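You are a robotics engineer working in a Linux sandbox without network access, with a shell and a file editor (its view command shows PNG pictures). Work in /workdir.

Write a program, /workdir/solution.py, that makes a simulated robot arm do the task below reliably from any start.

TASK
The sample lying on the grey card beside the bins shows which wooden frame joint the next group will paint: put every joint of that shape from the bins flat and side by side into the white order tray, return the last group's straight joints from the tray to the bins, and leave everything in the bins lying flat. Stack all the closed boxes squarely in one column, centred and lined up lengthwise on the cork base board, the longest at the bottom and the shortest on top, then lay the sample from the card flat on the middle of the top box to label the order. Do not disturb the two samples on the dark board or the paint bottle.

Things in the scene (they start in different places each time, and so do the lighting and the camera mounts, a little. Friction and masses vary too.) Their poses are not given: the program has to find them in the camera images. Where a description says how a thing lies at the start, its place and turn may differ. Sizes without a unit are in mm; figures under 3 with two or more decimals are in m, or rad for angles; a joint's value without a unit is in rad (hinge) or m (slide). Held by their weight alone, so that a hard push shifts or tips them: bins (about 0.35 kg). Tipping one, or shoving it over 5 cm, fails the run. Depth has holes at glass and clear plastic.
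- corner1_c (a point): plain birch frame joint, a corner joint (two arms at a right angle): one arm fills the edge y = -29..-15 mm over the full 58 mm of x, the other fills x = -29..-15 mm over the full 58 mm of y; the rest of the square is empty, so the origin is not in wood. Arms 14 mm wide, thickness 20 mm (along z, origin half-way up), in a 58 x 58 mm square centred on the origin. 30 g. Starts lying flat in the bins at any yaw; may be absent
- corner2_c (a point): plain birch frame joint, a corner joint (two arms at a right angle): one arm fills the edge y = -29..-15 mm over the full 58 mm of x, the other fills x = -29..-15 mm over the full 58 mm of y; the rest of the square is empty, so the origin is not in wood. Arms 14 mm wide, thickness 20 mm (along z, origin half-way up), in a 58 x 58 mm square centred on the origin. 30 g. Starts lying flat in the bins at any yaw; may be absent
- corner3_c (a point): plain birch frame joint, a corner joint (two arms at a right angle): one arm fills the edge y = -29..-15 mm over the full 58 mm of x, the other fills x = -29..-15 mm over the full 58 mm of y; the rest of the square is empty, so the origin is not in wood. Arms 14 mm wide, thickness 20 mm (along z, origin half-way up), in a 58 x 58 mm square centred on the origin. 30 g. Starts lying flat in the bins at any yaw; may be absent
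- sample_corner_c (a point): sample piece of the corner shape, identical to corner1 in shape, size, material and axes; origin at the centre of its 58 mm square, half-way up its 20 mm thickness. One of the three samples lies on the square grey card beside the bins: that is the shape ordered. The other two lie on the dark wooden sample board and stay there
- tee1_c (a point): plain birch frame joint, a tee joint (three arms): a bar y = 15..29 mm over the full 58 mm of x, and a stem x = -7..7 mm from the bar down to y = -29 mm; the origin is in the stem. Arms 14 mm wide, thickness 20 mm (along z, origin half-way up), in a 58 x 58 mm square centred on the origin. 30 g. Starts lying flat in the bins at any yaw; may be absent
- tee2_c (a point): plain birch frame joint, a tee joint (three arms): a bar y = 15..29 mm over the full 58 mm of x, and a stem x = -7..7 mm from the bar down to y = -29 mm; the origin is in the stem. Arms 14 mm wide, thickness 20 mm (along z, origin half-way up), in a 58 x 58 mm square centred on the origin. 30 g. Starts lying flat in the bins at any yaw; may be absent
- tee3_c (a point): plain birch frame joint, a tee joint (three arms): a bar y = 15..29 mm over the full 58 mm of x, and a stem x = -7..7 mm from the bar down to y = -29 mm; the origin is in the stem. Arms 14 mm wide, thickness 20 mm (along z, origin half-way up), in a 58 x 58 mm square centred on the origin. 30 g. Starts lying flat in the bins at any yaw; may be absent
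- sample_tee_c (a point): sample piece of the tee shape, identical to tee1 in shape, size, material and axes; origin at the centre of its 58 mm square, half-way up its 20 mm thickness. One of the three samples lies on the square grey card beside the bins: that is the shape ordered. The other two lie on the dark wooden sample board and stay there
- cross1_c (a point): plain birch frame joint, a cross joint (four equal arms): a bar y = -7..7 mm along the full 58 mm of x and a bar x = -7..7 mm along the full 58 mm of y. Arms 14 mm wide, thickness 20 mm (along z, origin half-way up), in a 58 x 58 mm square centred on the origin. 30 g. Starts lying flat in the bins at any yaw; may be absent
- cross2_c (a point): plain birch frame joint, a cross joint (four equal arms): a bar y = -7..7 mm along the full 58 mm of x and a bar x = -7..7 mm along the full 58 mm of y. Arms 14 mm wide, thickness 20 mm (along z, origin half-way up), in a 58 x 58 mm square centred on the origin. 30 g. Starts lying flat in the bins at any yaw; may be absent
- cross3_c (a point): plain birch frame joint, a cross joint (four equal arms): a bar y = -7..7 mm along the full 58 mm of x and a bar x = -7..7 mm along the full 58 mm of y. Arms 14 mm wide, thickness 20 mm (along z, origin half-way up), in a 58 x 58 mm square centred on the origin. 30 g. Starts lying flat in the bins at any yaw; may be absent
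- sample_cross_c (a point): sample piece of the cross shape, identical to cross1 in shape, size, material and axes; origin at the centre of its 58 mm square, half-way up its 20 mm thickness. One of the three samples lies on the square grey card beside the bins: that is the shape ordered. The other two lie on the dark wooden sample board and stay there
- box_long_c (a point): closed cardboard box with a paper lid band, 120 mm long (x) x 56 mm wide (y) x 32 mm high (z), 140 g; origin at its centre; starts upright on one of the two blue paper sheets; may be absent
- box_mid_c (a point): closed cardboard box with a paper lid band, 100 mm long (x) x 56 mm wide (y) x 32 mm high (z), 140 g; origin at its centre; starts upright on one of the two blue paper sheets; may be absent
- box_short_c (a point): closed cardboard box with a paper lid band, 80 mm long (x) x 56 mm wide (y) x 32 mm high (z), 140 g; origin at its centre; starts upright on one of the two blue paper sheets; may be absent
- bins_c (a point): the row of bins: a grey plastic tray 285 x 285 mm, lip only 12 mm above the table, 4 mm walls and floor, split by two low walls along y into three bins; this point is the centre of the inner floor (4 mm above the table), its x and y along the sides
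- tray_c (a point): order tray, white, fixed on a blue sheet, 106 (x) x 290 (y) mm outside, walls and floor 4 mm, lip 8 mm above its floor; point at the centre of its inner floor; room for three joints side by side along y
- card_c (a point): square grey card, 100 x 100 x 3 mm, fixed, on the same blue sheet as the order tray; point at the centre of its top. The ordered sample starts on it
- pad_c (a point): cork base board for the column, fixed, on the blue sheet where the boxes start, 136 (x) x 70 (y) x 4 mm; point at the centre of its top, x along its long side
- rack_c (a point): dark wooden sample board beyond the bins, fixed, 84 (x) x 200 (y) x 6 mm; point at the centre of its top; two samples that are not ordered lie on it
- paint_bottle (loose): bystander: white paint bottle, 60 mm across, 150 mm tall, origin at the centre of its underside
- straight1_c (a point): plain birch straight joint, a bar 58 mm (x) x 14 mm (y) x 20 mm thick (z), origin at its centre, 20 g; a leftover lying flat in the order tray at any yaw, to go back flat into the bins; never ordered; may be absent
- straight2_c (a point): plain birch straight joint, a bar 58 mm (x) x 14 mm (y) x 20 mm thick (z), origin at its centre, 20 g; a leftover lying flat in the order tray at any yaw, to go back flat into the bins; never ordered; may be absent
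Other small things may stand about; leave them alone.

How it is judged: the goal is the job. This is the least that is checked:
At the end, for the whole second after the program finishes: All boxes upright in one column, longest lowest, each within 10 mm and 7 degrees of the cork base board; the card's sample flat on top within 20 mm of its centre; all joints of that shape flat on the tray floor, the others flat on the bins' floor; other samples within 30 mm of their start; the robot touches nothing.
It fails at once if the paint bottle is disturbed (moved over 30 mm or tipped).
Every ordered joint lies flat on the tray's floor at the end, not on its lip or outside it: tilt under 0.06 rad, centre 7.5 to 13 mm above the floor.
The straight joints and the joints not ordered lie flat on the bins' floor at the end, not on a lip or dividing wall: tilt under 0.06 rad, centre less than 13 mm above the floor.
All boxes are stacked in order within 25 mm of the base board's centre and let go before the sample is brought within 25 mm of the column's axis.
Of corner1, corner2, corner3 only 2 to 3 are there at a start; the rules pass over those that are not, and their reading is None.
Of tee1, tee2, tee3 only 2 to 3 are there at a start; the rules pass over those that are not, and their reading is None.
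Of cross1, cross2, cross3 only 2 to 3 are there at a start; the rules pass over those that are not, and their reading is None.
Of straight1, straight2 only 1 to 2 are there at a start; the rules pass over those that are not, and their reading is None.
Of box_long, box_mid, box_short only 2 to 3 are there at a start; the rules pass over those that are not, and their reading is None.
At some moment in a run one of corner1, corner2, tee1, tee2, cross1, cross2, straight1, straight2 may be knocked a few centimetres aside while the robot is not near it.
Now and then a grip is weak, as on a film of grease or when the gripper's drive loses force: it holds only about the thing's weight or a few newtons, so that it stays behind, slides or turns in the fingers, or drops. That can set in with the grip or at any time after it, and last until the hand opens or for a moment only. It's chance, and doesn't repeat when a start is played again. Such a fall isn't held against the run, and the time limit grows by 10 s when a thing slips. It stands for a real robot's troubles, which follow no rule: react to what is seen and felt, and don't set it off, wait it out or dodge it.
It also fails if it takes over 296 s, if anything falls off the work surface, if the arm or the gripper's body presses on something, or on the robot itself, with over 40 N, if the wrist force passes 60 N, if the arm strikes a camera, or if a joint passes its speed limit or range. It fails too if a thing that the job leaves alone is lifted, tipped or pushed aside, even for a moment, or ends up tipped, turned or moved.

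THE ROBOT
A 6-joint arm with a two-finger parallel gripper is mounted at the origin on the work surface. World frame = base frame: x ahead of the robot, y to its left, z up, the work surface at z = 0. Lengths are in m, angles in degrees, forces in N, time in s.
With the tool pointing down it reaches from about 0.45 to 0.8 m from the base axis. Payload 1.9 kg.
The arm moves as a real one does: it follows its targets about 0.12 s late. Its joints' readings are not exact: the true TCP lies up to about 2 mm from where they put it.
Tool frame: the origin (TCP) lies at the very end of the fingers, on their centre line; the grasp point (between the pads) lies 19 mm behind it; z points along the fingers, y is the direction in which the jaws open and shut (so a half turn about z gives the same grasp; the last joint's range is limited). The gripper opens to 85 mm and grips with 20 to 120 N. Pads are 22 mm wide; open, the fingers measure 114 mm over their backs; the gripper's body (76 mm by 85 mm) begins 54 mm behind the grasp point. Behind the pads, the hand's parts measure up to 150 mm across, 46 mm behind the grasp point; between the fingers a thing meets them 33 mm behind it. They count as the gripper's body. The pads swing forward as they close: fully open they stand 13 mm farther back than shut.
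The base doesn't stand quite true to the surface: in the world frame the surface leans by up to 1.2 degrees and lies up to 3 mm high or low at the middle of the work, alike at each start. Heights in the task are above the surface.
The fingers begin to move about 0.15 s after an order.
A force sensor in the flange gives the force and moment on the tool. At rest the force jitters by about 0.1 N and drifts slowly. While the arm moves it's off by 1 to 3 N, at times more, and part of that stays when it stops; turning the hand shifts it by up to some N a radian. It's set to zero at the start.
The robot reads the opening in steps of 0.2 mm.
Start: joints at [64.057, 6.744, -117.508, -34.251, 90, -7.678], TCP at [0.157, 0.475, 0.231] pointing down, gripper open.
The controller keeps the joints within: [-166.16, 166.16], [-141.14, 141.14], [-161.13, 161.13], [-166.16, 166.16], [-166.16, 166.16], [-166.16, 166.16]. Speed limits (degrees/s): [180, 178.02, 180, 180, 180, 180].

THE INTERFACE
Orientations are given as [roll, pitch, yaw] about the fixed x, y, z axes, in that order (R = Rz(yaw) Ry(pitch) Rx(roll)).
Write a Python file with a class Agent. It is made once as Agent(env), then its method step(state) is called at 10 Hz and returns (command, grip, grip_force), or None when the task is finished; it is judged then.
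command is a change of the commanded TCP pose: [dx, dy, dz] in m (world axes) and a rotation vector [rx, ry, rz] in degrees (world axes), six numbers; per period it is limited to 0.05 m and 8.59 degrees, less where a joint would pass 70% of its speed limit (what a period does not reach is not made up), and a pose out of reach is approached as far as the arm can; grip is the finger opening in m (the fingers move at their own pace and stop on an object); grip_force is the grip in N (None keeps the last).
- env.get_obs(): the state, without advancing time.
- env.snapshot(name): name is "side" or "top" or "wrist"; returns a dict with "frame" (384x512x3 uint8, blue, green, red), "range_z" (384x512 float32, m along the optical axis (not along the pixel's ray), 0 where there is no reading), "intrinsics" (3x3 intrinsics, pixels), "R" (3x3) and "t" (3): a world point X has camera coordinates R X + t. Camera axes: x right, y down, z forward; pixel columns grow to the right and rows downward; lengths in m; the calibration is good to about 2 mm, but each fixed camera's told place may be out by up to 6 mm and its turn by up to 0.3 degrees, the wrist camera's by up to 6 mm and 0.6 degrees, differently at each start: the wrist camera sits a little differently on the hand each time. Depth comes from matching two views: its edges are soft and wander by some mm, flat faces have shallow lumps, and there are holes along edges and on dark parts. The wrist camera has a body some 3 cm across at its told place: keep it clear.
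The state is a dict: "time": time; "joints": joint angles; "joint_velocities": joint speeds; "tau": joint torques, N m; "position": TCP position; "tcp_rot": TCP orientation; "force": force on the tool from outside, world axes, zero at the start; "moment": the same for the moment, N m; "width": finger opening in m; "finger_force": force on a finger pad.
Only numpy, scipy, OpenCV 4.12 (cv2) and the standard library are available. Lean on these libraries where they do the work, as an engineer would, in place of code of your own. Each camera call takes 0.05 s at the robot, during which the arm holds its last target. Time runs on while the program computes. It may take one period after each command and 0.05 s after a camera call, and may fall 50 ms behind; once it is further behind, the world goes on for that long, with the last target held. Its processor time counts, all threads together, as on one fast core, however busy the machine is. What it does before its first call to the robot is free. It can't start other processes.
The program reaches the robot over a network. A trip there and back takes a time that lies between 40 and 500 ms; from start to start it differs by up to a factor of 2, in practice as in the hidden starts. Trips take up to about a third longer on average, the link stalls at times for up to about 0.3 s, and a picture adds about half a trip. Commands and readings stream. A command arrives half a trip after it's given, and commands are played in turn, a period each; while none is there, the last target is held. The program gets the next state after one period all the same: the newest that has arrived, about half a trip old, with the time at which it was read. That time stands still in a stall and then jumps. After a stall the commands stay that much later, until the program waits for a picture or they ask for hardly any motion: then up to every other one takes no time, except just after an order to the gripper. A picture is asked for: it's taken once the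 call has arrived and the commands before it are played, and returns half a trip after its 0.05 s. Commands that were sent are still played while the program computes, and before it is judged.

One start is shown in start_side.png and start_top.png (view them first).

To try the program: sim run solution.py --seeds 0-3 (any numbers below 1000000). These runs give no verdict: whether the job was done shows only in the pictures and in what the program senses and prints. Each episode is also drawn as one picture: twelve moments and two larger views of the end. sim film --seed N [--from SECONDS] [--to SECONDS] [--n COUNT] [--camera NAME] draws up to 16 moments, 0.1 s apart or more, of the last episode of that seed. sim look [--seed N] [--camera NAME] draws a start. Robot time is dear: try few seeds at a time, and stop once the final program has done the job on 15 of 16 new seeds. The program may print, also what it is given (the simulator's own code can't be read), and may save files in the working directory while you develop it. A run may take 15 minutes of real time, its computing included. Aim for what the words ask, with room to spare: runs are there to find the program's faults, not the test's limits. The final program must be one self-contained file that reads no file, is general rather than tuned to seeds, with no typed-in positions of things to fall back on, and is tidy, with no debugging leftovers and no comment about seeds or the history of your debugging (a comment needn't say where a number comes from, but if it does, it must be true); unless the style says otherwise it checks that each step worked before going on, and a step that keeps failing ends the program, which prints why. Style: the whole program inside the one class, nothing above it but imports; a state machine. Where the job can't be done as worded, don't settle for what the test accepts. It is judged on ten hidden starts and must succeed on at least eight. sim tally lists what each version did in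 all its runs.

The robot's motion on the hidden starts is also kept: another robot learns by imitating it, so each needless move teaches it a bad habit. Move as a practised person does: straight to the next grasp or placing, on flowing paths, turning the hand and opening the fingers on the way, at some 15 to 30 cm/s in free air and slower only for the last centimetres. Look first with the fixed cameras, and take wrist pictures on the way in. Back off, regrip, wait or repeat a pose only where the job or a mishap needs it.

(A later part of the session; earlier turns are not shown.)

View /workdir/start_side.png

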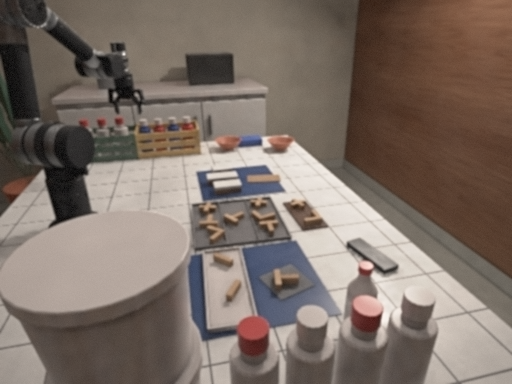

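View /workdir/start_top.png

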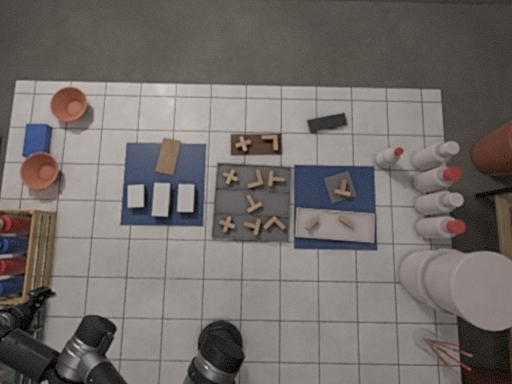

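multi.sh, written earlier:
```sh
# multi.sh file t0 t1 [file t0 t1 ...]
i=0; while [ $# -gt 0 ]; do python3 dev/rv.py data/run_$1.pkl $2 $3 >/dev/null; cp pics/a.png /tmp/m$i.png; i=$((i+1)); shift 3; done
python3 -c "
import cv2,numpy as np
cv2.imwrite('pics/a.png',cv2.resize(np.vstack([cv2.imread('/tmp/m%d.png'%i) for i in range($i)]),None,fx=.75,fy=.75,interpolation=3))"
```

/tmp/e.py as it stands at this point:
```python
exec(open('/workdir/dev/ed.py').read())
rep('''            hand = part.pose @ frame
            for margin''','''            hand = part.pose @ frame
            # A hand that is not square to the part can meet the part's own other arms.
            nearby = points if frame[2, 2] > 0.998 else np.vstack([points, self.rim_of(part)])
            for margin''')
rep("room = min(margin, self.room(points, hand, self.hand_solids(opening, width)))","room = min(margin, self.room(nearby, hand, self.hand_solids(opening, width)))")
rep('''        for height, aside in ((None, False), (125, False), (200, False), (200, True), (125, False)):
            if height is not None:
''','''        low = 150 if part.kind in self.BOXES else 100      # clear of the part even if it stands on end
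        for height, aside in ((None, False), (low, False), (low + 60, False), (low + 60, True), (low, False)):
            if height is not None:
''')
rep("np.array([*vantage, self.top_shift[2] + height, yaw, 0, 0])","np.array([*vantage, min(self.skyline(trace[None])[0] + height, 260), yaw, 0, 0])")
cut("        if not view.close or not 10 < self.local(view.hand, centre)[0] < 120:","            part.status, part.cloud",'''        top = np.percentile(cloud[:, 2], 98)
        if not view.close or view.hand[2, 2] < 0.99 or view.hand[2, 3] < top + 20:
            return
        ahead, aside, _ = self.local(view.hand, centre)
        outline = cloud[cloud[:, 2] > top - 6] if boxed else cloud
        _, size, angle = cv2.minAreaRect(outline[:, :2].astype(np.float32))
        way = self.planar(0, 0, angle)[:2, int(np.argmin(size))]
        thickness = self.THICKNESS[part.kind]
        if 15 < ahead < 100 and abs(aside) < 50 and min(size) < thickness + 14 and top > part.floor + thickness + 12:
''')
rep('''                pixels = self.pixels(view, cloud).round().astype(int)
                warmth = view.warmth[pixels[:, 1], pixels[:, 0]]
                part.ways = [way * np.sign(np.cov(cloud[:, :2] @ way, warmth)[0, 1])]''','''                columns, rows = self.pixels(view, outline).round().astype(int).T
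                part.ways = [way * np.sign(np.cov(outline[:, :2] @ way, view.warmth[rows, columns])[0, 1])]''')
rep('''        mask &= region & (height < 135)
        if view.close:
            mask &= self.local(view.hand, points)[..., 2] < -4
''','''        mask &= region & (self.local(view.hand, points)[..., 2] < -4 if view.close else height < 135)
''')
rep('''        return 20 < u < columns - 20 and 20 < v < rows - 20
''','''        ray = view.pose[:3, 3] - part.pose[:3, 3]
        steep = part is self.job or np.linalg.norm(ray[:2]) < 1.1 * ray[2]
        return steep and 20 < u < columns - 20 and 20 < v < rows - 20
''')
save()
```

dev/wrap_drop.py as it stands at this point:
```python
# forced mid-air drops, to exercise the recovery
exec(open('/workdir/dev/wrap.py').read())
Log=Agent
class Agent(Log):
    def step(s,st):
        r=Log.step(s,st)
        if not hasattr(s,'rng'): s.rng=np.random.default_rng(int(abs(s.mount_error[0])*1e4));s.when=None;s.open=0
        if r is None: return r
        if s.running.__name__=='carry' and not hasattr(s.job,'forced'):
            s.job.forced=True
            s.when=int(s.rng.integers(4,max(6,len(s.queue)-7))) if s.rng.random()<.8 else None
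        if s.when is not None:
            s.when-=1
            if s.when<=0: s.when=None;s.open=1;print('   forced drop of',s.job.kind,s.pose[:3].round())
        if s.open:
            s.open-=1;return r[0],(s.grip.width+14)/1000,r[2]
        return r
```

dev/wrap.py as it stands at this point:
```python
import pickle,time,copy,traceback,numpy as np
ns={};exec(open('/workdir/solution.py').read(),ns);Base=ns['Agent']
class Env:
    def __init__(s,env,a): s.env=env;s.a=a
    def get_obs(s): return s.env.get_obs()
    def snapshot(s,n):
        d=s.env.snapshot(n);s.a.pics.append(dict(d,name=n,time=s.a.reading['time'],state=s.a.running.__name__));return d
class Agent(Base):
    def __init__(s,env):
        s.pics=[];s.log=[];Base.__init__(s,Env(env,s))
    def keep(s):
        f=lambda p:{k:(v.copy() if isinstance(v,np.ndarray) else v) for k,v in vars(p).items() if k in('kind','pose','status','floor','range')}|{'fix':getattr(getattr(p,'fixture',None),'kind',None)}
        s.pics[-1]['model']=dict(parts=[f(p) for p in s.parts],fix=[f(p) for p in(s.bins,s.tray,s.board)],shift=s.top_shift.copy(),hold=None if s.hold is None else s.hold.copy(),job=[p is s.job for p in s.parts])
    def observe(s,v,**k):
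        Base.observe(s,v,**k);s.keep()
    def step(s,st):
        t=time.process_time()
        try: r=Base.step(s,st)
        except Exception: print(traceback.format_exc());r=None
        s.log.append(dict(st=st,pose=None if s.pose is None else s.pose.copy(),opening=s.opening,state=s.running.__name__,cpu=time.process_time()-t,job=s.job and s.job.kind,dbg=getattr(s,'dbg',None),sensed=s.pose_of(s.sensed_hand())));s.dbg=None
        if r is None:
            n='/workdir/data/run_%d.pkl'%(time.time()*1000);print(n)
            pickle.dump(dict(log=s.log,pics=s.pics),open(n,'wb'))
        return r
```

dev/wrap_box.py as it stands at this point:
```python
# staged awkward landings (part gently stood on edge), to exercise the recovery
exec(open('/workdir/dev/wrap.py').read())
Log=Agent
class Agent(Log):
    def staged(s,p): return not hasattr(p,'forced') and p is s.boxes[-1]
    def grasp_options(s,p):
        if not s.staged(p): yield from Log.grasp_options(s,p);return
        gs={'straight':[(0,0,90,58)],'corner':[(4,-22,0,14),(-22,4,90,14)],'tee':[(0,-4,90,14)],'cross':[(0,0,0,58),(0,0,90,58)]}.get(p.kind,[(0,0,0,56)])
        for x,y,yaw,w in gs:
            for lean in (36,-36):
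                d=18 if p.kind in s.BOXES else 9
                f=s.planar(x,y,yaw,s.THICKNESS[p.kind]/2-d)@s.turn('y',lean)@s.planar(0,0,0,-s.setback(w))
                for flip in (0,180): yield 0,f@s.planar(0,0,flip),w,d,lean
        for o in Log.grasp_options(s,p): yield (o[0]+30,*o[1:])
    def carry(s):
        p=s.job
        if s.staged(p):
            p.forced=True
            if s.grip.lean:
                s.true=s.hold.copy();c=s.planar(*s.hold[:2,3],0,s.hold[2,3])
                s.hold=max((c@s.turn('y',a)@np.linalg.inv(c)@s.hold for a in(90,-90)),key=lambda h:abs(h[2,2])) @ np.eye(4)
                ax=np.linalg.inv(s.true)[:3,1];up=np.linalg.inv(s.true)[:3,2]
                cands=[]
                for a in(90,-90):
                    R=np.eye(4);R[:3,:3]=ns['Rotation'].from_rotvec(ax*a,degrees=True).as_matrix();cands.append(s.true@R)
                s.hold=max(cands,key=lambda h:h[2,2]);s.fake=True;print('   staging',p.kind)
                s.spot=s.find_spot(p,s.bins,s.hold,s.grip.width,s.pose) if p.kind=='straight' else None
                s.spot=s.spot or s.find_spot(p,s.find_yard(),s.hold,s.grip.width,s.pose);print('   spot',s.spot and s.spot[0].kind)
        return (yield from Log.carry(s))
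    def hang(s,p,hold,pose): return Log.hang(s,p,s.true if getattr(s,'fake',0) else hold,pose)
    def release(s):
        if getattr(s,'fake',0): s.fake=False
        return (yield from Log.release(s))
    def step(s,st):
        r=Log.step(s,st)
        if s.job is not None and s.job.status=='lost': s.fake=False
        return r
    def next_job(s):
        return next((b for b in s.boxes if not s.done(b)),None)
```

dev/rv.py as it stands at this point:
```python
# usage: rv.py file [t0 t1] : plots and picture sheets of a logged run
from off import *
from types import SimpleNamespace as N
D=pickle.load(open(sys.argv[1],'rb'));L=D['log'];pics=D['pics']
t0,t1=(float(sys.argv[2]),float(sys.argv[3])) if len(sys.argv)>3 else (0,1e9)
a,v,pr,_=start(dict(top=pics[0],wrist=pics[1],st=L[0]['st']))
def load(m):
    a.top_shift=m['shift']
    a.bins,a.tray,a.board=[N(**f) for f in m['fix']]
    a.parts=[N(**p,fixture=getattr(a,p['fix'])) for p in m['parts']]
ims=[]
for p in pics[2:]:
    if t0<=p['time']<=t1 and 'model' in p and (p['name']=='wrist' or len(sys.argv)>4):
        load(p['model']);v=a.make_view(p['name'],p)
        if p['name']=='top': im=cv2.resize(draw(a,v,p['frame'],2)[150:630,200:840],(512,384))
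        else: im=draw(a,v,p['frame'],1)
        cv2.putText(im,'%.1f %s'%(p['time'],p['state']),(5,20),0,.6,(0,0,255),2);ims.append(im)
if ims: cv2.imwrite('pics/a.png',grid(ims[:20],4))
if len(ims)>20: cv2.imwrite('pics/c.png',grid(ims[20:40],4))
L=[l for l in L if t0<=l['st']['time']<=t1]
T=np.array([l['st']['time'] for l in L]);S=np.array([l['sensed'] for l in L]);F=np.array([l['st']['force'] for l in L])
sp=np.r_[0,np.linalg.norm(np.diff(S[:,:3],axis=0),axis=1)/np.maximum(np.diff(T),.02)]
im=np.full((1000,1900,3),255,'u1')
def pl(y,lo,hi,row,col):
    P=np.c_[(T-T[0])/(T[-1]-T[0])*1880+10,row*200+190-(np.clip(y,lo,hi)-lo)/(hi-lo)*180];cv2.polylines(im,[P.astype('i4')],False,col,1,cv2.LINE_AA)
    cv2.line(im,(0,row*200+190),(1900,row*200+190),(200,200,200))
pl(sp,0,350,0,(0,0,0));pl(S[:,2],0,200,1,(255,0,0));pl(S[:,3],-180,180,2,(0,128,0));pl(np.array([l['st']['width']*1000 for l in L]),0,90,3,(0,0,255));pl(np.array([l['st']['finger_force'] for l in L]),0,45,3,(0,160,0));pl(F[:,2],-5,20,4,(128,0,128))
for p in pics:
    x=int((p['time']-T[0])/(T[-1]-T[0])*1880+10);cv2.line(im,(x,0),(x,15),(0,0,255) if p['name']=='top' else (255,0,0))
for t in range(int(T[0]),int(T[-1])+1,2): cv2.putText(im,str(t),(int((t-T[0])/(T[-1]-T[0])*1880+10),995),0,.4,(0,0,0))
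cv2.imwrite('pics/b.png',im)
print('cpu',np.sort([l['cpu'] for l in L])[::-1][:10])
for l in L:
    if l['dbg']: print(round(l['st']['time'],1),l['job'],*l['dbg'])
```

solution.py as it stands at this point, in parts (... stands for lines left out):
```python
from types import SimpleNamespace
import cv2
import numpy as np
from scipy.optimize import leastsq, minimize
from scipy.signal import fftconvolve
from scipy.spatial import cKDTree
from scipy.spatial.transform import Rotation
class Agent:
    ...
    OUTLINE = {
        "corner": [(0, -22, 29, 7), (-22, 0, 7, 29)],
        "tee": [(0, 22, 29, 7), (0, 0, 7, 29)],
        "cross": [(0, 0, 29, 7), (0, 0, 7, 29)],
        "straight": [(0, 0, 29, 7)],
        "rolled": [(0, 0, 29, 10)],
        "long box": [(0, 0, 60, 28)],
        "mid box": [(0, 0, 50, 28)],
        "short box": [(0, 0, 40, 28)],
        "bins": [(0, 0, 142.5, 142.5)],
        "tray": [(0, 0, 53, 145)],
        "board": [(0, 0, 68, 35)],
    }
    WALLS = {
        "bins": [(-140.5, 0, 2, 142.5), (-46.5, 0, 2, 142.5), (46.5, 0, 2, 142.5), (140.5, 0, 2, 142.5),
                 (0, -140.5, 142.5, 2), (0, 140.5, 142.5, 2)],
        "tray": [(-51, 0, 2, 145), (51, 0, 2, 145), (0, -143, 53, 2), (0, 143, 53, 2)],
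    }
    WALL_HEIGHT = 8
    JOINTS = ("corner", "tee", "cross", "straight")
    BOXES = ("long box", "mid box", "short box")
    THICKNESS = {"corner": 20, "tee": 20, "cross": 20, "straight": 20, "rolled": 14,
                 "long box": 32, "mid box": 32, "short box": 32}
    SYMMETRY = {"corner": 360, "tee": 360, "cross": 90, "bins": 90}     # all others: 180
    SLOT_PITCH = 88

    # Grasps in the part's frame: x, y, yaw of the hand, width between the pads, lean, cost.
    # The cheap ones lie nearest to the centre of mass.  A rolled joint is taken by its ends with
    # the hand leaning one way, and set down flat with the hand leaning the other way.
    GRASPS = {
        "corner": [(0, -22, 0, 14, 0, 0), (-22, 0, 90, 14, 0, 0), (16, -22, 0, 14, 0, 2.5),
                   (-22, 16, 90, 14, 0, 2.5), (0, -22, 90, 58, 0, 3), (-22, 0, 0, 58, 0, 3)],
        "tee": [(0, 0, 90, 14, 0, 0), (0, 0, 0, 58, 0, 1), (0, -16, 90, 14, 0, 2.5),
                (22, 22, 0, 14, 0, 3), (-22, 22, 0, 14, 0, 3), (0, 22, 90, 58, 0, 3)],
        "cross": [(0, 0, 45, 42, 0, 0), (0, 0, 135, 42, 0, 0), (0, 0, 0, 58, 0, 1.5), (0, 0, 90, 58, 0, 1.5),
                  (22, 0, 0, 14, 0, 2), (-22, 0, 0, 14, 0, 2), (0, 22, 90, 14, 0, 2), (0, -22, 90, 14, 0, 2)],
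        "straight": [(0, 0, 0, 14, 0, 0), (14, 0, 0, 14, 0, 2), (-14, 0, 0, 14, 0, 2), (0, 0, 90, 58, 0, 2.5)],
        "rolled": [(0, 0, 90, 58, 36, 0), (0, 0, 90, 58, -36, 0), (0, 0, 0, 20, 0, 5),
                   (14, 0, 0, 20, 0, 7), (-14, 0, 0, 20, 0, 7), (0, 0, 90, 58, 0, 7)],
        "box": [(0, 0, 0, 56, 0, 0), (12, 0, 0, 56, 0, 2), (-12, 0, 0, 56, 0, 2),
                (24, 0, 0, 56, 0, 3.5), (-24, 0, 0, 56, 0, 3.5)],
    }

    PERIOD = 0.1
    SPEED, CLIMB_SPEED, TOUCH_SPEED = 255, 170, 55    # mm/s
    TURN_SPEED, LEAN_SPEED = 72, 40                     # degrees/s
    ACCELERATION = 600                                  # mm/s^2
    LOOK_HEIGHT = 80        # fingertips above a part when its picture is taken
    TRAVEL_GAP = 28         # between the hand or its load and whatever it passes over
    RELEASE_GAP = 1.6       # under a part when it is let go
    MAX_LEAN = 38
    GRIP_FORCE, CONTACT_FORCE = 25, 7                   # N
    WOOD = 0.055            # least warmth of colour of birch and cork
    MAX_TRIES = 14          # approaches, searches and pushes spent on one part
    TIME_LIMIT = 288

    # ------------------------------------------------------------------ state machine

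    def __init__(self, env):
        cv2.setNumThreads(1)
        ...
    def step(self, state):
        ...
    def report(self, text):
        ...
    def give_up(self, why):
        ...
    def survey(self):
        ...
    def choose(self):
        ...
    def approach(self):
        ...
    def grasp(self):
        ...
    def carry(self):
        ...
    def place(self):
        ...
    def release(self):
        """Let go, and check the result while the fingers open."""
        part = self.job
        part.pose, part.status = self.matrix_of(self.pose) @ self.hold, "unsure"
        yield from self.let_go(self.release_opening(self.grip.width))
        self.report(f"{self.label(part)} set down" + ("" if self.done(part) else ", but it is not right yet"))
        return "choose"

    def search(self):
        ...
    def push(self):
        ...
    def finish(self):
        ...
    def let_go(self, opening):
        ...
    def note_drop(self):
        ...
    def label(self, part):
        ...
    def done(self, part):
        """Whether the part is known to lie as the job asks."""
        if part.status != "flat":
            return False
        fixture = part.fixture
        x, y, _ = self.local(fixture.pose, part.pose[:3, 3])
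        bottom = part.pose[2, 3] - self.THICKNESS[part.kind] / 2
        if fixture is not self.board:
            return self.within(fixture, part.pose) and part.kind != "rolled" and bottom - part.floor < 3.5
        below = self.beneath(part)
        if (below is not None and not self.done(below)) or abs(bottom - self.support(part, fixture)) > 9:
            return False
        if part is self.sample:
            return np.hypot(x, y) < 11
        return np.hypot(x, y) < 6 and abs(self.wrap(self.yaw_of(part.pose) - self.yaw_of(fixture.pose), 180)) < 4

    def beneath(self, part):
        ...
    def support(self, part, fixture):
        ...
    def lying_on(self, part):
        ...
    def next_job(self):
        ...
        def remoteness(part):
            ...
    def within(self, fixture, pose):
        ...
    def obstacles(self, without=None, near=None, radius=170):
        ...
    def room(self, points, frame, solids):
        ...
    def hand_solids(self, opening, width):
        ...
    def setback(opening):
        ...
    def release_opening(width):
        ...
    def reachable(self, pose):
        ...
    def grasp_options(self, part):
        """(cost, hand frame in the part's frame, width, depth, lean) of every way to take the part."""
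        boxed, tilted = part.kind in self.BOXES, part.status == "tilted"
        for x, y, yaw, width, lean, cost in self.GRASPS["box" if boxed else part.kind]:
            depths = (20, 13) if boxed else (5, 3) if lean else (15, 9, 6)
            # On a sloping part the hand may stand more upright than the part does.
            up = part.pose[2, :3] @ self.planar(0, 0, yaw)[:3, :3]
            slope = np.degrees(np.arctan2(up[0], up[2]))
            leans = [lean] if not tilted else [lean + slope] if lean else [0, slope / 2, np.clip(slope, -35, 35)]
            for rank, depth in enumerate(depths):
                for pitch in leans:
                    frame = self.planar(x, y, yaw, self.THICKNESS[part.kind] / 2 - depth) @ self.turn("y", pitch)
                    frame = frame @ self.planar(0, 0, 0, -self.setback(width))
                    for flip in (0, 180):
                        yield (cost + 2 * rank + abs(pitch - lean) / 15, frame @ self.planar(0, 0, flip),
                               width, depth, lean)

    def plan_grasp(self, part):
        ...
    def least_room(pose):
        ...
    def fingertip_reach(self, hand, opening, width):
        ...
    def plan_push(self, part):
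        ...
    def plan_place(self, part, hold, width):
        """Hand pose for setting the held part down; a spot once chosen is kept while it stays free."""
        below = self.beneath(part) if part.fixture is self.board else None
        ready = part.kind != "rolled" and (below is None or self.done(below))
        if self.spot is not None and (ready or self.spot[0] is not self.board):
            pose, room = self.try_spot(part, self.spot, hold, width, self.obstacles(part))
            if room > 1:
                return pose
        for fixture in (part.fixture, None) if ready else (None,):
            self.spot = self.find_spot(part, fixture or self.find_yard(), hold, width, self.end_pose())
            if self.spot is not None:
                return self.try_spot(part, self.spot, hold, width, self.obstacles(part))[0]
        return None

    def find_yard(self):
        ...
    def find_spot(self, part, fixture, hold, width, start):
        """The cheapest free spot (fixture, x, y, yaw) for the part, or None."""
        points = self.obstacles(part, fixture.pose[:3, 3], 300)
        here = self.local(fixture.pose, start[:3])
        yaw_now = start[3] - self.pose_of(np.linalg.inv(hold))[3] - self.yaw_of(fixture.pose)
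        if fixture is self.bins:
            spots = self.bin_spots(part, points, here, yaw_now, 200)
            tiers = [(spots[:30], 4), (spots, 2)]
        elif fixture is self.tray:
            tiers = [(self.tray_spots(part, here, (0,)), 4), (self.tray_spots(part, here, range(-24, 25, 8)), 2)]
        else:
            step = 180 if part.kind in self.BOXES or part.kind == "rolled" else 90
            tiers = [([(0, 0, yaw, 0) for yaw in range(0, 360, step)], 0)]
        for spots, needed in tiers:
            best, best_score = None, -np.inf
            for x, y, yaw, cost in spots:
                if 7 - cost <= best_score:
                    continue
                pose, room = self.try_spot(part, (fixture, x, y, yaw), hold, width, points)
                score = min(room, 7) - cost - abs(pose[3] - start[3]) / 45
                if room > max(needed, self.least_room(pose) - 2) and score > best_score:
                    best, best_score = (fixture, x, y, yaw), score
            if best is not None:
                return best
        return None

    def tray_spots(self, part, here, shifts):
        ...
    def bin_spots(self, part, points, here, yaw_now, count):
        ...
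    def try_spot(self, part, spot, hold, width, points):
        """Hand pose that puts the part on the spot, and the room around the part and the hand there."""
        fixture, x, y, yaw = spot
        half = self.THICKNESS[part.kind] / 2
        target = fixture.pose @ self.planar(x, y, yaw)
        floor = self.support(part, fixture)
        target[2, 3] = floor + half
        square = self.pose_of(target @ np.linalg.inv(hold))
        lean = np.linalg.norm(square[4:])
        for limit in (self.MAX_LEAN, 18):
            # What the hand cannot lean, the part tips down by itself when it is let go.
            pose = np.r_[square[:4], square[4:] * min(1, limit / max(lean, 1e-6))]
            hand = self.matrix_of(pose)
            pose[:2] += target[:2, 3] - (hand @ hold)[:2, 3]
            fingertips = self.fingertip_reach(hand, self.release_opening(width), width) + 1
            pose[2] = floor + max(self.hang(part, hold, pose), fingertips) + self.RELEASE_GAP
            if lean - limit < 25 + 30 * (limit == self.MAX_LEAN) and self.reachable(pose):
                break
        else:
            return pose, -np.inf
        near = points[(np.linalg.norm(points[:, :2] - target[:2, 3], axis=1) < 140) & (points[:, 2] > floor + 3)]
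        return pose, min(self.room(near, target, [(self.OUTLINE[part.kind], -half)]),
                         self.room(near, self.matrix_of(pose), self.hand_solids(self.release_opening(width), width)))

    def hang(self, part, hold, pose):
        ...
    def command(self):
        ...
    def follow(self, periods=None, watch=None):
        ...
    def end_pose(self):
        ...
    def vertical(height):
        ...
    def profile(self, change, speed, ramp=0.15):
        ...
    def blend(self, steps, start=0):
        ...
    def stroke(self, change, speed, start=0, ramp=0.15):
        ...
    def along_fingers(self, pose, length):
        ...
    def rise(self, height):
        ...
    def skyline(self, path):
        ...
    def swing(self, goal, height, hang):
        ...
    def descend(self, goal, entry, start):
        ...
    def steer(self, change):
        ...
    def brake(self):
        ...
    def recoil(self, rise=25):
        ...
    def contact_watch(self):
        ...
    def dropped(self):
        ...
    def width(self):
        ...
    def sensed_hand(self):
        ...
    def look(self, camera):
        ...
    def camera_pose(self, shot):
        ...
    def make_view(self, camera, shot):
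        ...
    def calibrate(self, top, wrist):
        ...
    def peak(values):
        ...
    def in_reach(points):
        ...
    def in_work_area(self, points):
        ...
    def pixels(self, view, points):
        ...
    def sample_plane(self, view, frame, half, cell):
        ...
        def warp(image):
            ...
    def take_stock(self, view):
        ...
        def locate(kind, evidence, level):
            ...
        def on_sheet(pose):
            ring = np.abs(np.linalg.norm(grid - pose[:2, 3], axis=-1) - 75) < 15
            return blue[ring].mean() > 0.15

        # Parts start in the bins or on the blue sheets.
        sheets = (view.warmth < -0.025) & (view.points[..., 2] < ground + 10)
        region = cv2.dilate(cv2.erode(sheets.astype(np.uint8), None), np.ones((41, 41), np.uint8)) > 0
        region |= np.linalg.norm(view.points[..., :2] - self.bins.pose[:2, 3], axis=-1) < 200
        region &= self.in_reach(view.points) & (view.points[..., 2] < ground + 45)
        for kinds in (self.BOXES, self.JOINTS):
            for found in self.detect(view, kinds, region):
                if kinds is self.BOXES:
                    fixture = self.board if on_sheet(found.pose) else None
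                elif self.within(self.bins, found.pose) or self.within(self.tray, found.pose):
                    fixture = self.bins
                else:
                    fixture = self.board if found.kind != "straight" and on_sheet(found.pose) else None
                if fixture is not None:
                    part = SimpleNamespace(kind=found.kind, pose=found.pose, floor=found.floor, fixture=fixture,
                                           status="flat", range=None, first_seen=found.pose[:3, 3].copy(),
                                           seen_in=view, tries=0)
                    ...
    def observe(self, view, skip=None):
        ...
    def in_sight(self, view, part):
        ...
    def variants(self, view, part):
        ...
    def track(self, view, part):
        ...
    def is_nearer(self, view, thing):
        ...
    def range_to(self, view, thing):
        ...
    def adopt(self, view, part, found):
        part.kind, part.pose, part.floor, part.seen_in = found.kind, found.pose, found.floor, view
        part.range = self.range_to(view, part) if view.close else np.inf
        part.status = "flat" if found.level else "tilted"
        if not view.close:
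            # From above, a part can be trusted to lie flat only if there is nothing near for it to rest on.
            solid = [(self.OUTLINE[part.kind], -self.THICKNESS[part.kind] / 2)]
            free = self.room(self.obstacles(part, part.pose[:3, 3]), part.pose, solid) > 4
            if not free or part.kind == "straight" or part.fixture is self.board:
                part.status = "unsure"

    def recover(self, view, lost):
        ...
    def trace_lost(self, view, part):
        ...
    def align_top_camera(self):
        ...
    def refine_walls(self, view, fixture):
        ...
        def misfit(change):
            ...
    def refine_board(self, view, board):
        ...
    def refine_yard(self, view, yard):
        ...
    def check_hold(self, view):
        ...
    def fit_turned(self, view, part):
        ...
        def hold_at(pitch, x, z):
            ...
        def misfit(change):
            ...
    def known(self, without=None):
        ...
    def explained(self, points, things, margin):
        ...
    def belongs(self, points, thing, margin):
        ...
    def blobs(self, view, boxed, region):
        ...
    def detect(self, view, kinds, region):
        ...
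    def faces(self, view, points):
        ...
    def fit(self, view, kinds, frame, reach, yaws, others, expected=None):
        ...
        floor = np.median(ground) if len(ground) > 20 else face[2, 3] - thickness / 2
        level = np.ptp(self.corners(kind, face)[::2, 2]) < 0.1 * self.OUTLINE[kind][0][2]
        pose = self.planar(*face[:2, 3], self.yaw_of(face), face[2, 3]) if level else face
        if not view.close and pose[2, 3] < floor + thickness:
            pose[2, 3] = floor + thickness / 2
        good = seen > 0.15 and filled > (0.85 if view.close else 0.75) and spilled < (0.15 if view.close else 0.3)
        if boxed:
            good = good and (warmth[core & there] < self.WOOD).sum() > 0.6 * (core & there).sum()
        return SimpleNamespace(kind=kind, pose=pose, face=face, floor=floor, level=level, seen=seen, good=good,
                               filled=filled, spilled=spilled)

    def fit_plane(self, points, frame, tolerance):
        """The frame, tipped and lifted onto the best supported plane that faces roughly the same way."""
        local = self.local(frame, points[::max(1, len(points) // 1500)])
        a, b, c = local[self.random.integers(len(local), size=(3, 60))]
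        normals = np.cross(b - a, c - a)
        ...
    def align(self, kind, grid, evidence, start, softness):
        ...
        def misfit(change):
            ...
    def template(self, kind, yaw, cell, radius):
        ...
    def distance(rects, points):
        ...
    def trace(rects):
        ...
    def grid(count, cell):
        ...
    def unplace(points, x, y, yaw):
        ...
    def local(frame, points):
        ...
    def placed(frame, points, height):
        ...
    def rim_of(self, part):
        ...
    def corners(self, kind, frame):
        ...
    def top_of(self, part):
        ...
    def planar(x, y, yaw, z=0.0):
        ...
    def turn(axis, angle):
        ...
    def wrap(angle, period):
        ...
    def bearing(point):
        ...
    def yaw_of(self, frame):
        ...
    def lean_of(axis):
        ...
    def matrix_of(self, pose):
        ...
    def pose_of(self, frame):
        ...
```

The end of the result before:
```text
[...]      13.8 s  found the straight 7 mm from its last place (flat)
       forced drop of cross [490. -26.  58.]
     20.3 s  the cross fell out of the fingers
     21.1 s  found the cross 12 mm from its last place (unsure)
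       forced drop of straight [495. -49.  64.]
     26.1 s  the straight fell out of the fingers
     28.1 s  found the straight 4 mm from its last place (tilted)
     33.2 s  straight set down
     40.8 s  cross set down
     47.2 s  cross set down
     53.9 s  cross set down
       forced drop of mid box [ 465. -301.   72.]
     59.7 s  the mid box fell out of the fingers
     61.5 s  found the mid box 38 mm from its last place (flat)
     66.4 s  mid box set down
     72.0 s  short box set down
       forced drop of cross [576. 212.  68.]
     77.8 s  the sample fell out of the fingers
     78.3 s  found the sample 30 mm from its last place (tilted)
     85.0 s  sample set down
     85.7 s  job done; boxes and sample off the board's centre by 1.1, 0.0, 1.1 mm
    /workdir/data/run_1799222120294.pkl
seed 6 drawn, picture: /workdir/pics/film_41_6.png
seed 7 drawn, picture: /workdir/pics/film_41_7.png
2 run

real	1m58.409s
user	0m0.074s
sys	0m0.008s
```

```bash
cd /workdir; export OMP_NUM_THREADS=1 OPENBLAS_NUM_THREADS=1; rm data/run_1799222120294.pkl; bash dev/multi.sh 1799221877603 22 37 1799221970565 22 34
```

View /workdir/pics/a.png

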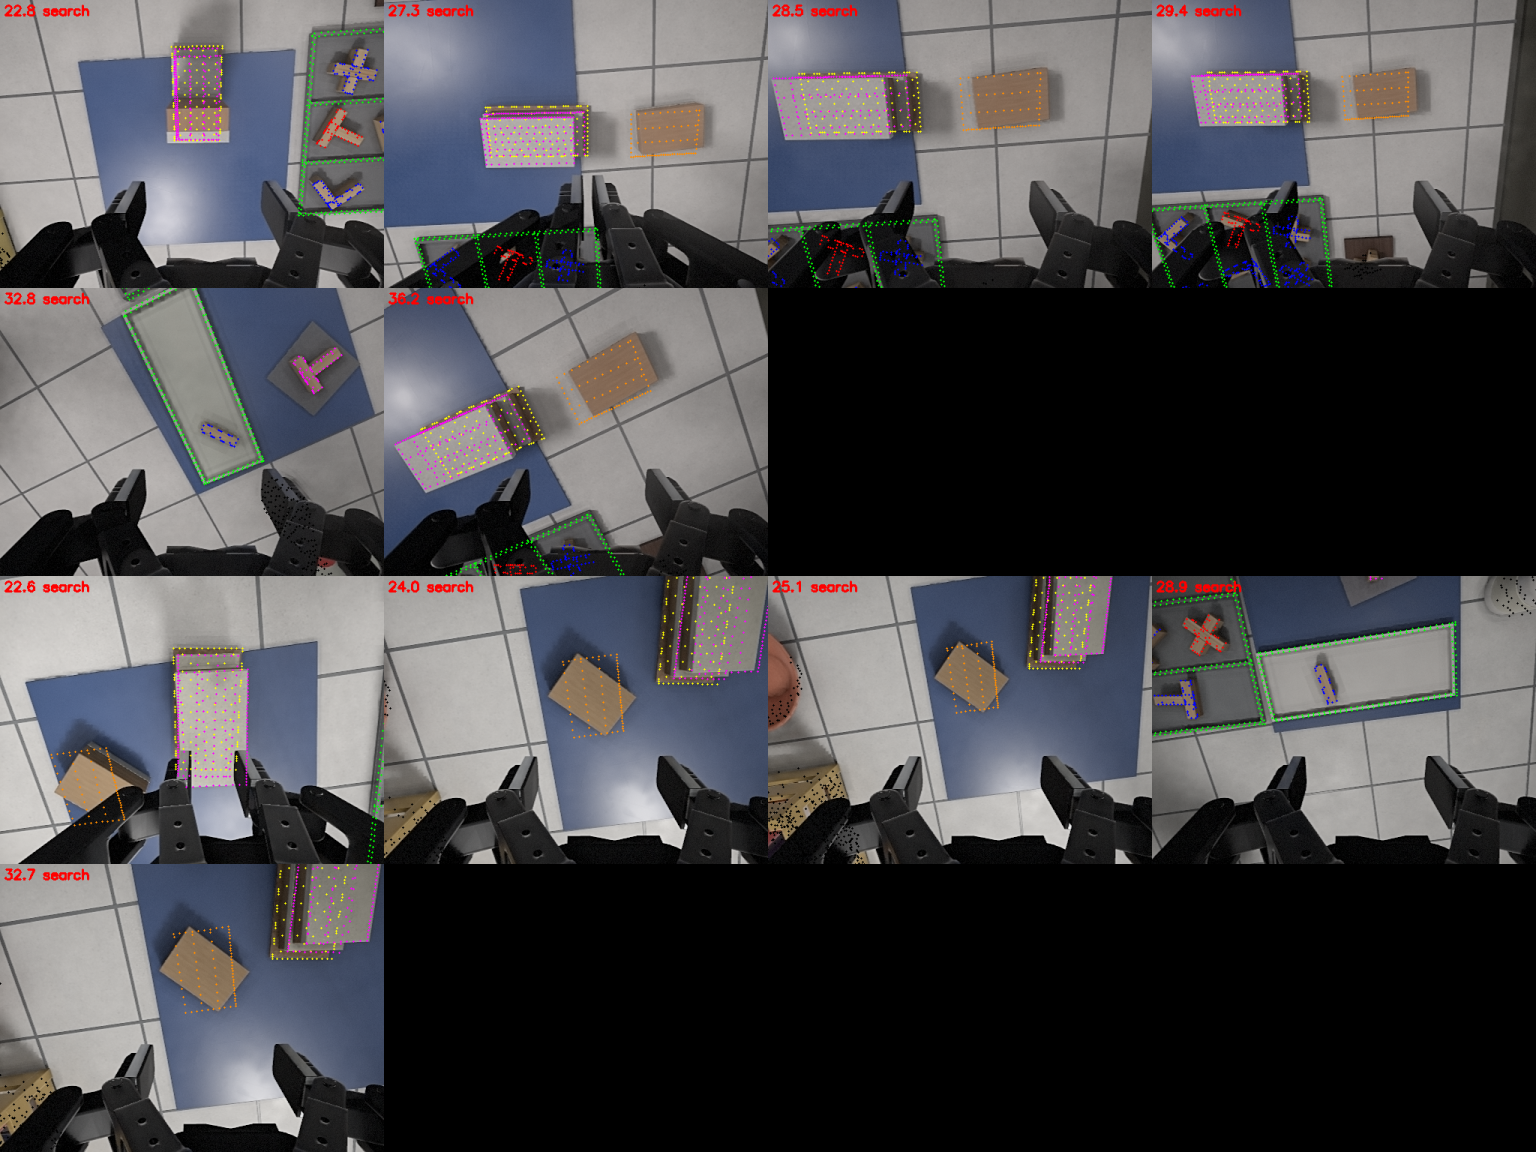

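```bash
cd /workdir; export OMP_NUM_THREADS=1 OPENBLAS_NUM_THREADS=1; cat > /tmp/e.py <<'E'
exec(open('/workdir/dev/ed.py').read())
rep('''                (24, 0, 0, 56, 0, 3.5), (-24, 0, 0, 56, 0, 3.5)],
''','''                (24, 0, 0, 56, 0, 3.5), (-24, 0, 0, 56, 0, 3.5)],
        "upturned": [(20, 0, 0, 56, 36, 0), (-20, 0, 0, 56, -36, 0), (0, 0, 0, 56, 0, 5),
                     (24, 0, 0, 56, 0, 7), (-24, 0, 0, 56, 0, 7)],
''')
rep('''and set down flat with the hand leaning the other way.
''','''and set down flat with the hand leaning the other way.  An upturned
    # box is stood on end in the same way, and then pushed over.
''')
rep('''self.GRASPS["box" if boxed else part.kind]:
            depths = (20, 13) if boxed else''','''self.GRASPS["upturned" if part.upturned else "box" if boxed else part.kind]:
            depths = ((14, 10) if lean else (20, 13)) if boxed else''')
rep('''        if part.status != "flat":
            return False''','''        if part.status != "flat" or part.upturned:
            return False''')
rep('''ready = part.kind != "rolled" and (below''','''ready = part.kind != "rolled" and not part.upturned and (below''')
rep('''        else:
            step = 180 if part.kind in self.BOXES or part.kind == "rolled" else 90
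            tiers = [([(0, 0, yaw, 0) for yaw in range(0, 360, step)], 0)]
''','''        else:
            # A part that is still to be turned over is laid so that the hand can lean across the arm.
            yaws = (90, 270) if part.upturned else (0, 180) if part.kind in self.BOXES + ("rolled",) else range(0, 360, 90)
            tiers = [([(0, 0, yaw, 0) for yaw in yaws], 0)]
''')
rep('''        square = self.pose_of(target @ np.linalg.inv(hold))
''','''        rolls = (-90, 90) if part.upturned and self.grip.lean else (0,)
        square = self.pose_of(max((target @ self.turn("y", roll) @ np.linalg.inv(hold) for roll in rolls),
                                  key=lambda hand: hand[2, 2]))
''')
rep('''        part.pose, part.status = self.matrix_of(self.pose) @ self.hold, "unsure"
''','''        part.pose = self.matrix_of(self.pose) @ self.hold
        part.status = "unsure" if part.pose[2, 2] > 0.7 else "lost"
''')
rep('''        if boxed:
            good = good and (warmth[core & there] < self.WOOD).sum() > 0.6 * (core & there).sum()
''','''        upturned = boxed and (warmth[core & there] > self.WOOD).sum() > 0.6 * (core & there).sum()
''')
rep('''level=level, seen=seen, good=good,
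                               filled=filled, spilled=spilled)''','''level=level, upturned=upturned,
                               seen=seen, good=good)''')
rep('''        part.range = self.range_to(view, part) if view.close else np.inf
''','''        part.upturned = found.upturned
        part.range = self.range_to(view, part) if view.close else np.inf
''')
rep("seen_in=view, tries=0)","upturned=False, seen_in=view, tries=0)")
rep("MAX_TRIES = 14 ","MAX_TRIES = 16 ")
save()
E
python3 /tmp/e.py; python3 - <<'E'
s=open('/workdir/dev/wrap.py').read()
s=s.replace("pickle.dump(dict(log=s.log,pics=s.pics),open(n,'wb'))","pickle.dump(dict(log=s.log,pics=s.pics[:2]+[dict(p,range_z=p['range_z'].astype('f2')) for p in s.pics[2:] if p['name']=='wrist' or p['state']=='search'][-60:]),open(n,'wb'))")
open('/workdir/dev/wrap.py','w').write(s)
s=open('/workdir/dev/wrap_drop.py').read()
open('/workdir/dev/wrap_dropbox.py','w').write(s+'''    def next_job(s):
        return next((b for b in s.boxes if not s.done(b)),None)
''')
E
sed -i "s/load(p\['model'\]);/load(p['model']);p['range_z']=p['range_z'].astype('f4');/" dev/rv.py
sim run dev/wrap_box.py --seeds 1-1 ; sim run dev/wrap_dropbox.py --seeds 6-6;  sim run dev/wrap_dropbox.py --seeds 12-14
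```

```text
seed 1: ran (61.45 s, 0.47 s of it while the program computed)
  peaks (forces smoothed over 0.04 s; joint_speed as a share of its limit): {'wrist_N': 11.66, 'joint_speed': 0.45}
  printed:
      0.0 s  to move: mid box, long box, short box, sample, tee, tee, straight
      4.9 s  the long box fell out of the fingers
      5.4 s  found the long box 1 mm from its last place (flat)
     10.3 s  long box set down
     15.7 s  mid box set down
       staging short box
       spot None
     22.6 s  short box set down, but it is not right yet
     28.8 s  the short box stands on edge
     28.9 s  pushing the short box
     33.3 s  found the short box 123 mm from its last place (flat)
     39.6 s  short box set down, but it is not right yet
     46.5 s  the cross has moved
     46.8 s  short box set down, but it is not right yet
     48.9 s  the short box stands on edge
     49.0 s  pushing the short box
     53.0 s  found the short box 21 mm from its last place (flat)
     60.0 s  short box set down
     60.1 s  giving up: no room to set down any of the parts that are left
    /workdir/data/run_1799222354148.pkl
seed 1 drawn, picture: /workdir/pics/film_42_1.png
1 run
seed 6: ran (55.97 s, 0.47 s of it while the program computed)
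  peaks (forces smoothed over 0.04 s; joint_speed as a share of its limit): {'wrist_N': 20.63, 'joint_speed': 0.45}
  printed:
      0.0 s  to move: long box, short box, mid box, sample, cross, cross, straight
       forced drop of long box [578. 291.  63.]
      5.6 s  the long box fell out of the fingers
      7.1 s  found the long box 22 mm from its last place (flat)
     11.3 s  long box set down
     15.4 s  the mid box fell out of the fingers
     16.2 s  found the mid box 32 mm from its last place (unsure)
     21.4 s  found the corner 61 mm from its last place (unsure)
     21.6 s  mid box set down
       forced drop of short box [564. 320. 109.]
     26.2 s  the short box fell out of the fingers
     28.2 s  found the short box 24 mm from its last place (flat)
     34.3 s  short box set down, but it is not right yet
     41.5 s  short box set down, but it is not right yet
     44.1 s  the short box stands on edge
     44.2 s  pushing the short box
     48.3 s  found the short box 28 mm from its last place (flat)
     54.5 s  short box set down
     54.6 s  giving up: no room to set down any of the parts that are left
    /workdir/data/run_1799222522759.pkl
seed 6 drawn, picture: /workdir/pics/film_43_6.png
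1 run
seed 12: ran (25.87 s, 0.34 s of it while the program computed)
  peaks (forces smoothed over 0.04 s; joint_speed as a share of its limit): {'wrist_N': 18.95, 'joint_speed': 0.31}
  printed:
      0.0 s  to move: mid box, long box, short box, sample, tee, tee, tee, straight
      8.4 s  long box set down
       forced drop of mid box [ 457. -235.   71.]
     12.4 s  the mid box fell out of the fingers
     14.1 s  found the mid box 52 mm from its last place (flat)
     18.5 s  the tee has moved
     18.7 s  mid box set down
     23.9 s  the short box touched down 5 mm early
     24.4 s  short box set down
     24.5 s  giving up: no room to set down any of the parts that are left
    /workdir/data/run_1799222611404.pkl
seed 13: ran (35.74 s, 0.89 s of it while the program computed)
  peaks (forces smoothed over 0.04 s; joint_speed as a share of its limit): {'wrist_N': 5.5, 'joint_speed': 0.61}
  printed:
      0.0 s  to move: long box, short box, mid box, cross, sample, cross, straight
       forced drop of long box [503. 279.  68.]
      5.5 s  the long box fell out of the fingers
      7.2 s  found the long box 26 mm from its last place (flat)
     12.0 s  long box set down
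       forced drop of mid box [526. 217.  72.]
     16.8 s  the mid box fell out of the fingers
     17.5 s  found the mid box 46 mm from its last place (unsure)
     24.2 s  mid box set down
       forced drop of short box [534. 330. 102.]
     28.6 s  the short box fell out of the fingers
     29.1 s  found the short box 95 mm from its last place (flat)
     34.3 s  short box set down
     34.4 s  giving up: no room to set down any of the parts that are left
    /workdir/data/run_1799222643394.pkl
seed 14: ran (22.49 s, 0.63 s of it while the program computed)
  peaks (forces smoothed over 0.04 s; joint_speed as a share of its limit): {'wrist_N': 5.78, 'joint_speed': 0.33}
  printed:
      0.0 s  to move: mid box, long box, sample, cross, cross, straight
       forced drop of long box [542. 274.  55.]
      5.5 s  the long box fell out of the fingers
      6.0 s  found the long box 28 mm from its last place (unsure)
     10.6 s  long box set down
       forced drop of mid box [467. 406.  45.]
     14.5 s  the mid box fell out of the fingers
     16.4 s  found the mid box 41 mm from its last place (flat)
     21.1 s  mid box set down
     21.1 s  giving up: no room to set down any of the parts that are left
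    /workdir/data/run_1799222607126.pkl
seed 12 drawn, picture: /workdir/pics/film_46_12.png
seed 13 drawn, picture: /workdir/pics/film_46_13.png
seed 14 drawn, picture: /workdir/pics/film_46_14.png
3 run
```

```bash
cd /workdir; python3 - <<'E'
import pickle,numpy as np
np.set_printoptions(precision=1,suppress=True,linewidth=170)
for f in ('1799222611404','1799222522759','1799222354148'):
    D=pickle.load(open(f'/workdir/data/run_{f}.pkl','rb'));L=D['log']
    Fz=np.array([l['st']['force'][2] for l in L]);i=int(np.argmax(Fz));print(f)
    for l in L[i-12:i+4]: print(round(l['st']['time'],2),l['state'],l['pose'][:4],l['sensed'][:3],round(l['st']['width']*1000,1),round(l['st']['finger_force'],1),l['st']['force'],l['dbg'])
    t=L[i]['st']['time']
    for p in D['pics']:
        if 'model' in p and t-9<p['time']<t+1: print(round(p['time'],1),p['state'],[(q['kind'],q['pose'][:3,3],q['range'] and round(q['range'])) for q in p['model']['parts'] if 'box' in q['kind']],p['model']['fix'][2]['pose'][:3,3])
E
```

```text
1799222611404
4.48 grasp [ 417.8 -315.    66.8    2.4] [ 415.2 -311.6  108.7] 67.9 0.0 [-0.4  1.7  1. ] None
4.58 grasp [ 417.8 -315.    51.6    2.4] [ 416.5 -312.9   95.5] 67.9 0.0 [-0.3  1.1  0.7] None
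4.68 grasp [ 417.8 -315.    41.3    2.4] [ 417.5 -313.8   77.6] 67.9 0.0 [0.1 1.8 0.6] None
4.78 grasp [ 417.8 -315.    35.6    2.4] [ 417.9 -314.3   63.3] 67.9 0.0 [-0.1  1.9  0.2] None
4.88 grasp [ 417.8 -315.    30.4    2.4] [ 417.7 -314.1   49.2] 67.9 0.0 [-1.1  1.4 -0.2] None
4.97 grasp [ 417.8 -315.    25.2    2.4] [ 417.4 -313.7   40.9] 67.9 0.0 [-0.1  1.7  0.2] None
5.08 grasp [ 417.8 -315.    20.5    2.4] [ 417.9 -314.    34.8] 67.9 0.0 [-0.4  1.1 -0.4] None
5.17 grasp [ 417.8 -315.    18.2    2.4] [ 418.1 -314.6   30.3] 67.9 0.0 [-0.4  2.   0.6] None
5.27 grasp [ 417.8 -315.    17.9    2.4] [ 418.  -314.8   25.5] 67.9 0.0 [0.1 1.7 0.6] None
5.38 grasp [ 417.8 -315.    17.9    2.4] [ 417.7 -314.7   20.4] 67.9 0.0 [-0.7  1.4 -0. ] None
5.48 grasp [ 417.8 -315.    17.9    2.4] [ 417.6 -314.7   18.6] 67.9 0.0 [-0.6  1.2  0.3] None
5.58 grasp [ 417.8 -315.    17.9    2.4] [ 417.9 -314.8   18.5] 67.9 0.0 [-0.1  1.1  0.3] None
5.68 grasp [ 417.8 -315.    17.9    2.4] [ 418.1 -314.9   18.8] 55.4 24.5 [-7.2  6.1 19.6] None
5.78 carry [ 417.8 -315.    18.9    2.4] [ 418.2 -315.1   18.9] 55.4 26.9 [-0.3  1.2  0.5] None
5.88 carry [ 417.8 -315.    26.4    2.4] [ 418.2 -315.1   18.9] 55.4 26.9 [-0.2  0.7  0.2] None
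5.98 carry [ 417.8 -315.    40.9    2.4] [ 418.2 -315.1   18.9] 55.4 26.9 [-0.5  1.2  0.1] None
4.0 approach [('mid box', array([ 437.9, -225.7,   27.4]), 50), ('long box', array([ 417.8, -315. ,   26.7]), 0), ('short box', array([ 416. , -398.6,   26.1]), 70)] [ 600.6 -306.7   13.5]
1799222522759
4.51 carry [469.9 311.   64.7  -1.2] [463.6 312.5  23.2] 55.4 27.4 [ 1.3 -3.8 -2. ] None
4.61 carry [484.2 308.2  72.   -1.8] [464.7 312.8  38.2] 55.4 27.4 [ 1.1 -3.5 -1.5] None
4.71 carry [505.7 304.2  72.9  -2.8] [465.5 311.8  52.5] 55.4 27.4 [ 0.1 -3.2 -1.4] None
4.81 carry [529.6 299.6  71.4  -3.9] [472.8 310.3  64.6] 55.4 27.4 [ 0.8 -2.7 -1.2] None
4.92 carry [553.6 295.1  68.2  -5. ] [490.4 307.6  72.9] 55.4 27.4 [ 1.2 -3.2 -1.3] None
5.01 carry [577.6 290.5  63.4  -6.1] [510.9 304.3  75.9] 55.4 27.4 [ 1.5 -2.5 -0.9] None
5.11 place [598.9 286.1  60.1  -7.1] [567.5 293.   68.6] 55.4 27.4 [ 2.2 -3.7 -1.8] (np.float64(0.46985545258583244), array([ 0.9,  0. , -0.1]), np.float64(0.7553050397877984), np.True_)
5.34 place [613.1 281.8  57.3  -7.7] [577.4 290.7  66.4] 69.1 0.0 [ 1.4 -3.   0.1] None
5.45 place [619.1 280.2  49.1  -7.9] [586.2 288.7  64.1] 69.5 0.0 [ 0.5 -3.3  0.5] None
5.54 place [619.9 280.1  36.5  -8. ] [601.9 285.7  62.4] 57.8 0.0 [ 1.9 -4.   1.1] None
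5.64 choose [619.9 280.1  37.6  -8. ] [614.6 282.3  58.1] 42.5 0.0 [ 2.3 -3.1  0.4] None
5.74 search [619.9 280.1  44.4  -8. ] [618.3 280.3  47.2] 27.5 0.0 [ 0.9 -3.1  1. ] None
5.85 search [619.9 280.1  51.1  -8. ] [620.3 281.2  40.4] 11.1 4.9 [ 1.9 -2.7 10.7] None
5.94 search [619.9 280.1  52.2  -8. ] [620.4 280.5  40.3] 23.3 0.6 [ 1.9 -4.3  0.8] None
6.05 search [618.9 280.3  53.2  -8. ] [620.4 280.3  52.9] 39.5 0.0 [ 1.3 -3.1 -0.1] None
6.38 search [611.1 281.8  65.6  -8. ] [620.3 280.2  52.7] 72.1 0.0 [ 1.5 -3.   0.1] None
2.2 approach [('long box', array([463. , 312.3,  21.9]), 0), ('short box', array([448.6, 405.1,  22.9]), 64), ('mid box', array([429.9, 216. ,  20.8]), 65)] [619.7 282.5   8.6]
5.1 carry [('long box', array([463. , 312.3,  21.9]), 0), ('short box', array([448.6, 405.1,  22.9]), 64), ('mid box', array([429.9, 216. ,  20.8]), 65)] [619.4 280.2   8.6]
6.0 search [('long box', array([620.2, 299. ,  40.3]), 0), ('short box', array([448.6, 405.1,  22.9]), 64), ('mid box', array([429.9, 216. ,  20.8]), 65)] [620.1 279.6   8.8]
6.2 search [('long box', array([584.6, 288.6,  53. ]), 0), ('short box', array([448.6, 405.1,  22.9]), 64), ('mid box', array([429.9, 216. ,  20.8]), 65)] [620.1 279.6   8.8]
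1799222354148
17.82 grasp [462.2 383.4  21.8   0.7] [466.9 382.9  52.1] 72.1 0.0 [-1.4  1.2  1.1] None
17.91 grasp [459.3 383.4  17.8   0.7] [466.4 382.8  39.4] 72.1 0.0 [-1.9  0.4  0.4] None
18.02 grasp [456.4 383.3  13.8   0.7] [464.3 382.5  26.3] 72.1 0.0 [-1.8  0.6  0.1] None
18.12 grasp [453.9 383.3  10.4   0.7] [461.9 382.8  21.1] 72.1 0.0 [-1.5 -0.4  1.2] None
18.23 grasp [452.7 383.3   8.7   0.7] [459.4 383.2  17.6] 72.1 0.0 [-2.2 -0.6  1.4] None
18.32 grasp [452.6 383.3   8.5   0.7] [456.4 383.3  13.9] 72.1 0.0 [-2.  -0.1  1.3] None
18.43 grasp [452.6 383.3   8.5   0.7] [453.8 383.1  10.3] 72.1 0.0 [-2.4  0.4  0.9] None
18.52 grasp [452.6 383.3   8.5   0.7] [452.4 383.    8.4] 72.1 0.0 [-2.4  0.5  1.1] None
18.61 grasp [452.6 383.3   8.5   0.7] [452.3 383.1   8. ] 72.1 0.0 [-1.9  0.4  0.5] None
18.73 grasp [452.6 383.3   8.5   0.7] [452.4 383.1   8. ] 64.0 0.0 [-2.   0.2  0.6] None
18.82 grasp [452.6 383.3   8.5   0.7] [452.6 383.3   8.2] 55.4 27.3 [-5.1 -2.1  9.5] None
18.93 carry [452.6 383.3   9.4   0.7] [452.6 383.3   8.2] 55.4 27.6 [-4.  -3.2 11.7] None
19.02 carry [452.6 383.3  16.1   0.7] [452.6 383.3   8.2] 55.4 27.6 [-4.3 -3.3 12. ] None
19.12 carry [452.6 383.3  29.5   0.7] [452.6 383.3   8.2] 55.4 27.6 [-4.3 -3.1 11.5] None
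19.22 carry [452.9 383.1  44.5   0.7] [452.6 383.3   8.3] 55.4 26.7 [-0.8 -0.4 -0.8] None
19.32 carry [455.4 381.6  62.8   0.6] [450.1 381.9  12.4] 55.4 26.7 [-1.8 -0.4 -2.6] None
10.2 release [('mid box', array([461.7, 296.2,  15.7]), 52), ('long box', array([623.1, 280.3,  19.7]), 0), ('short box', array([451.6, 381.7,  16.1]), 137)] [621.5 278.4   3. ]
11.6 approach [('mid box', array([462.7, 296.3,  14.9]), 0), ('long box', array([623.1, 280.3,  19.7]), 0), ('short box', array([452.6, 382. ,  15.4]), 58)] [621.5 278.4   3. ]
14.4 carry [('mid box', array([462.7, 296.3,  14.9]), 0), ('long box', array([623.1, 280.3,  19.7]), 0), ('short box', array([452.6, 382. ,  15.4]), 58)] [621.2 280.    3. ]
15.5 release [('mid box', array([622.2, 279.7,  51.7]), 0), ('long box', array([623.1, 280.3,  19.7]), 0), ('short box', array([452.6, 382. ,  15.4]), 58)] [621.9 279.4   3. ]
17.2 approach [('mid box', array([622.2, 279.7,  51.7]), 0), ('long box', array([623.1, 280.3,  19.7]), 0), ('short box', array([455.4, 383.3,  14.4]), 0)] [621.9 279.4   3. ]
```

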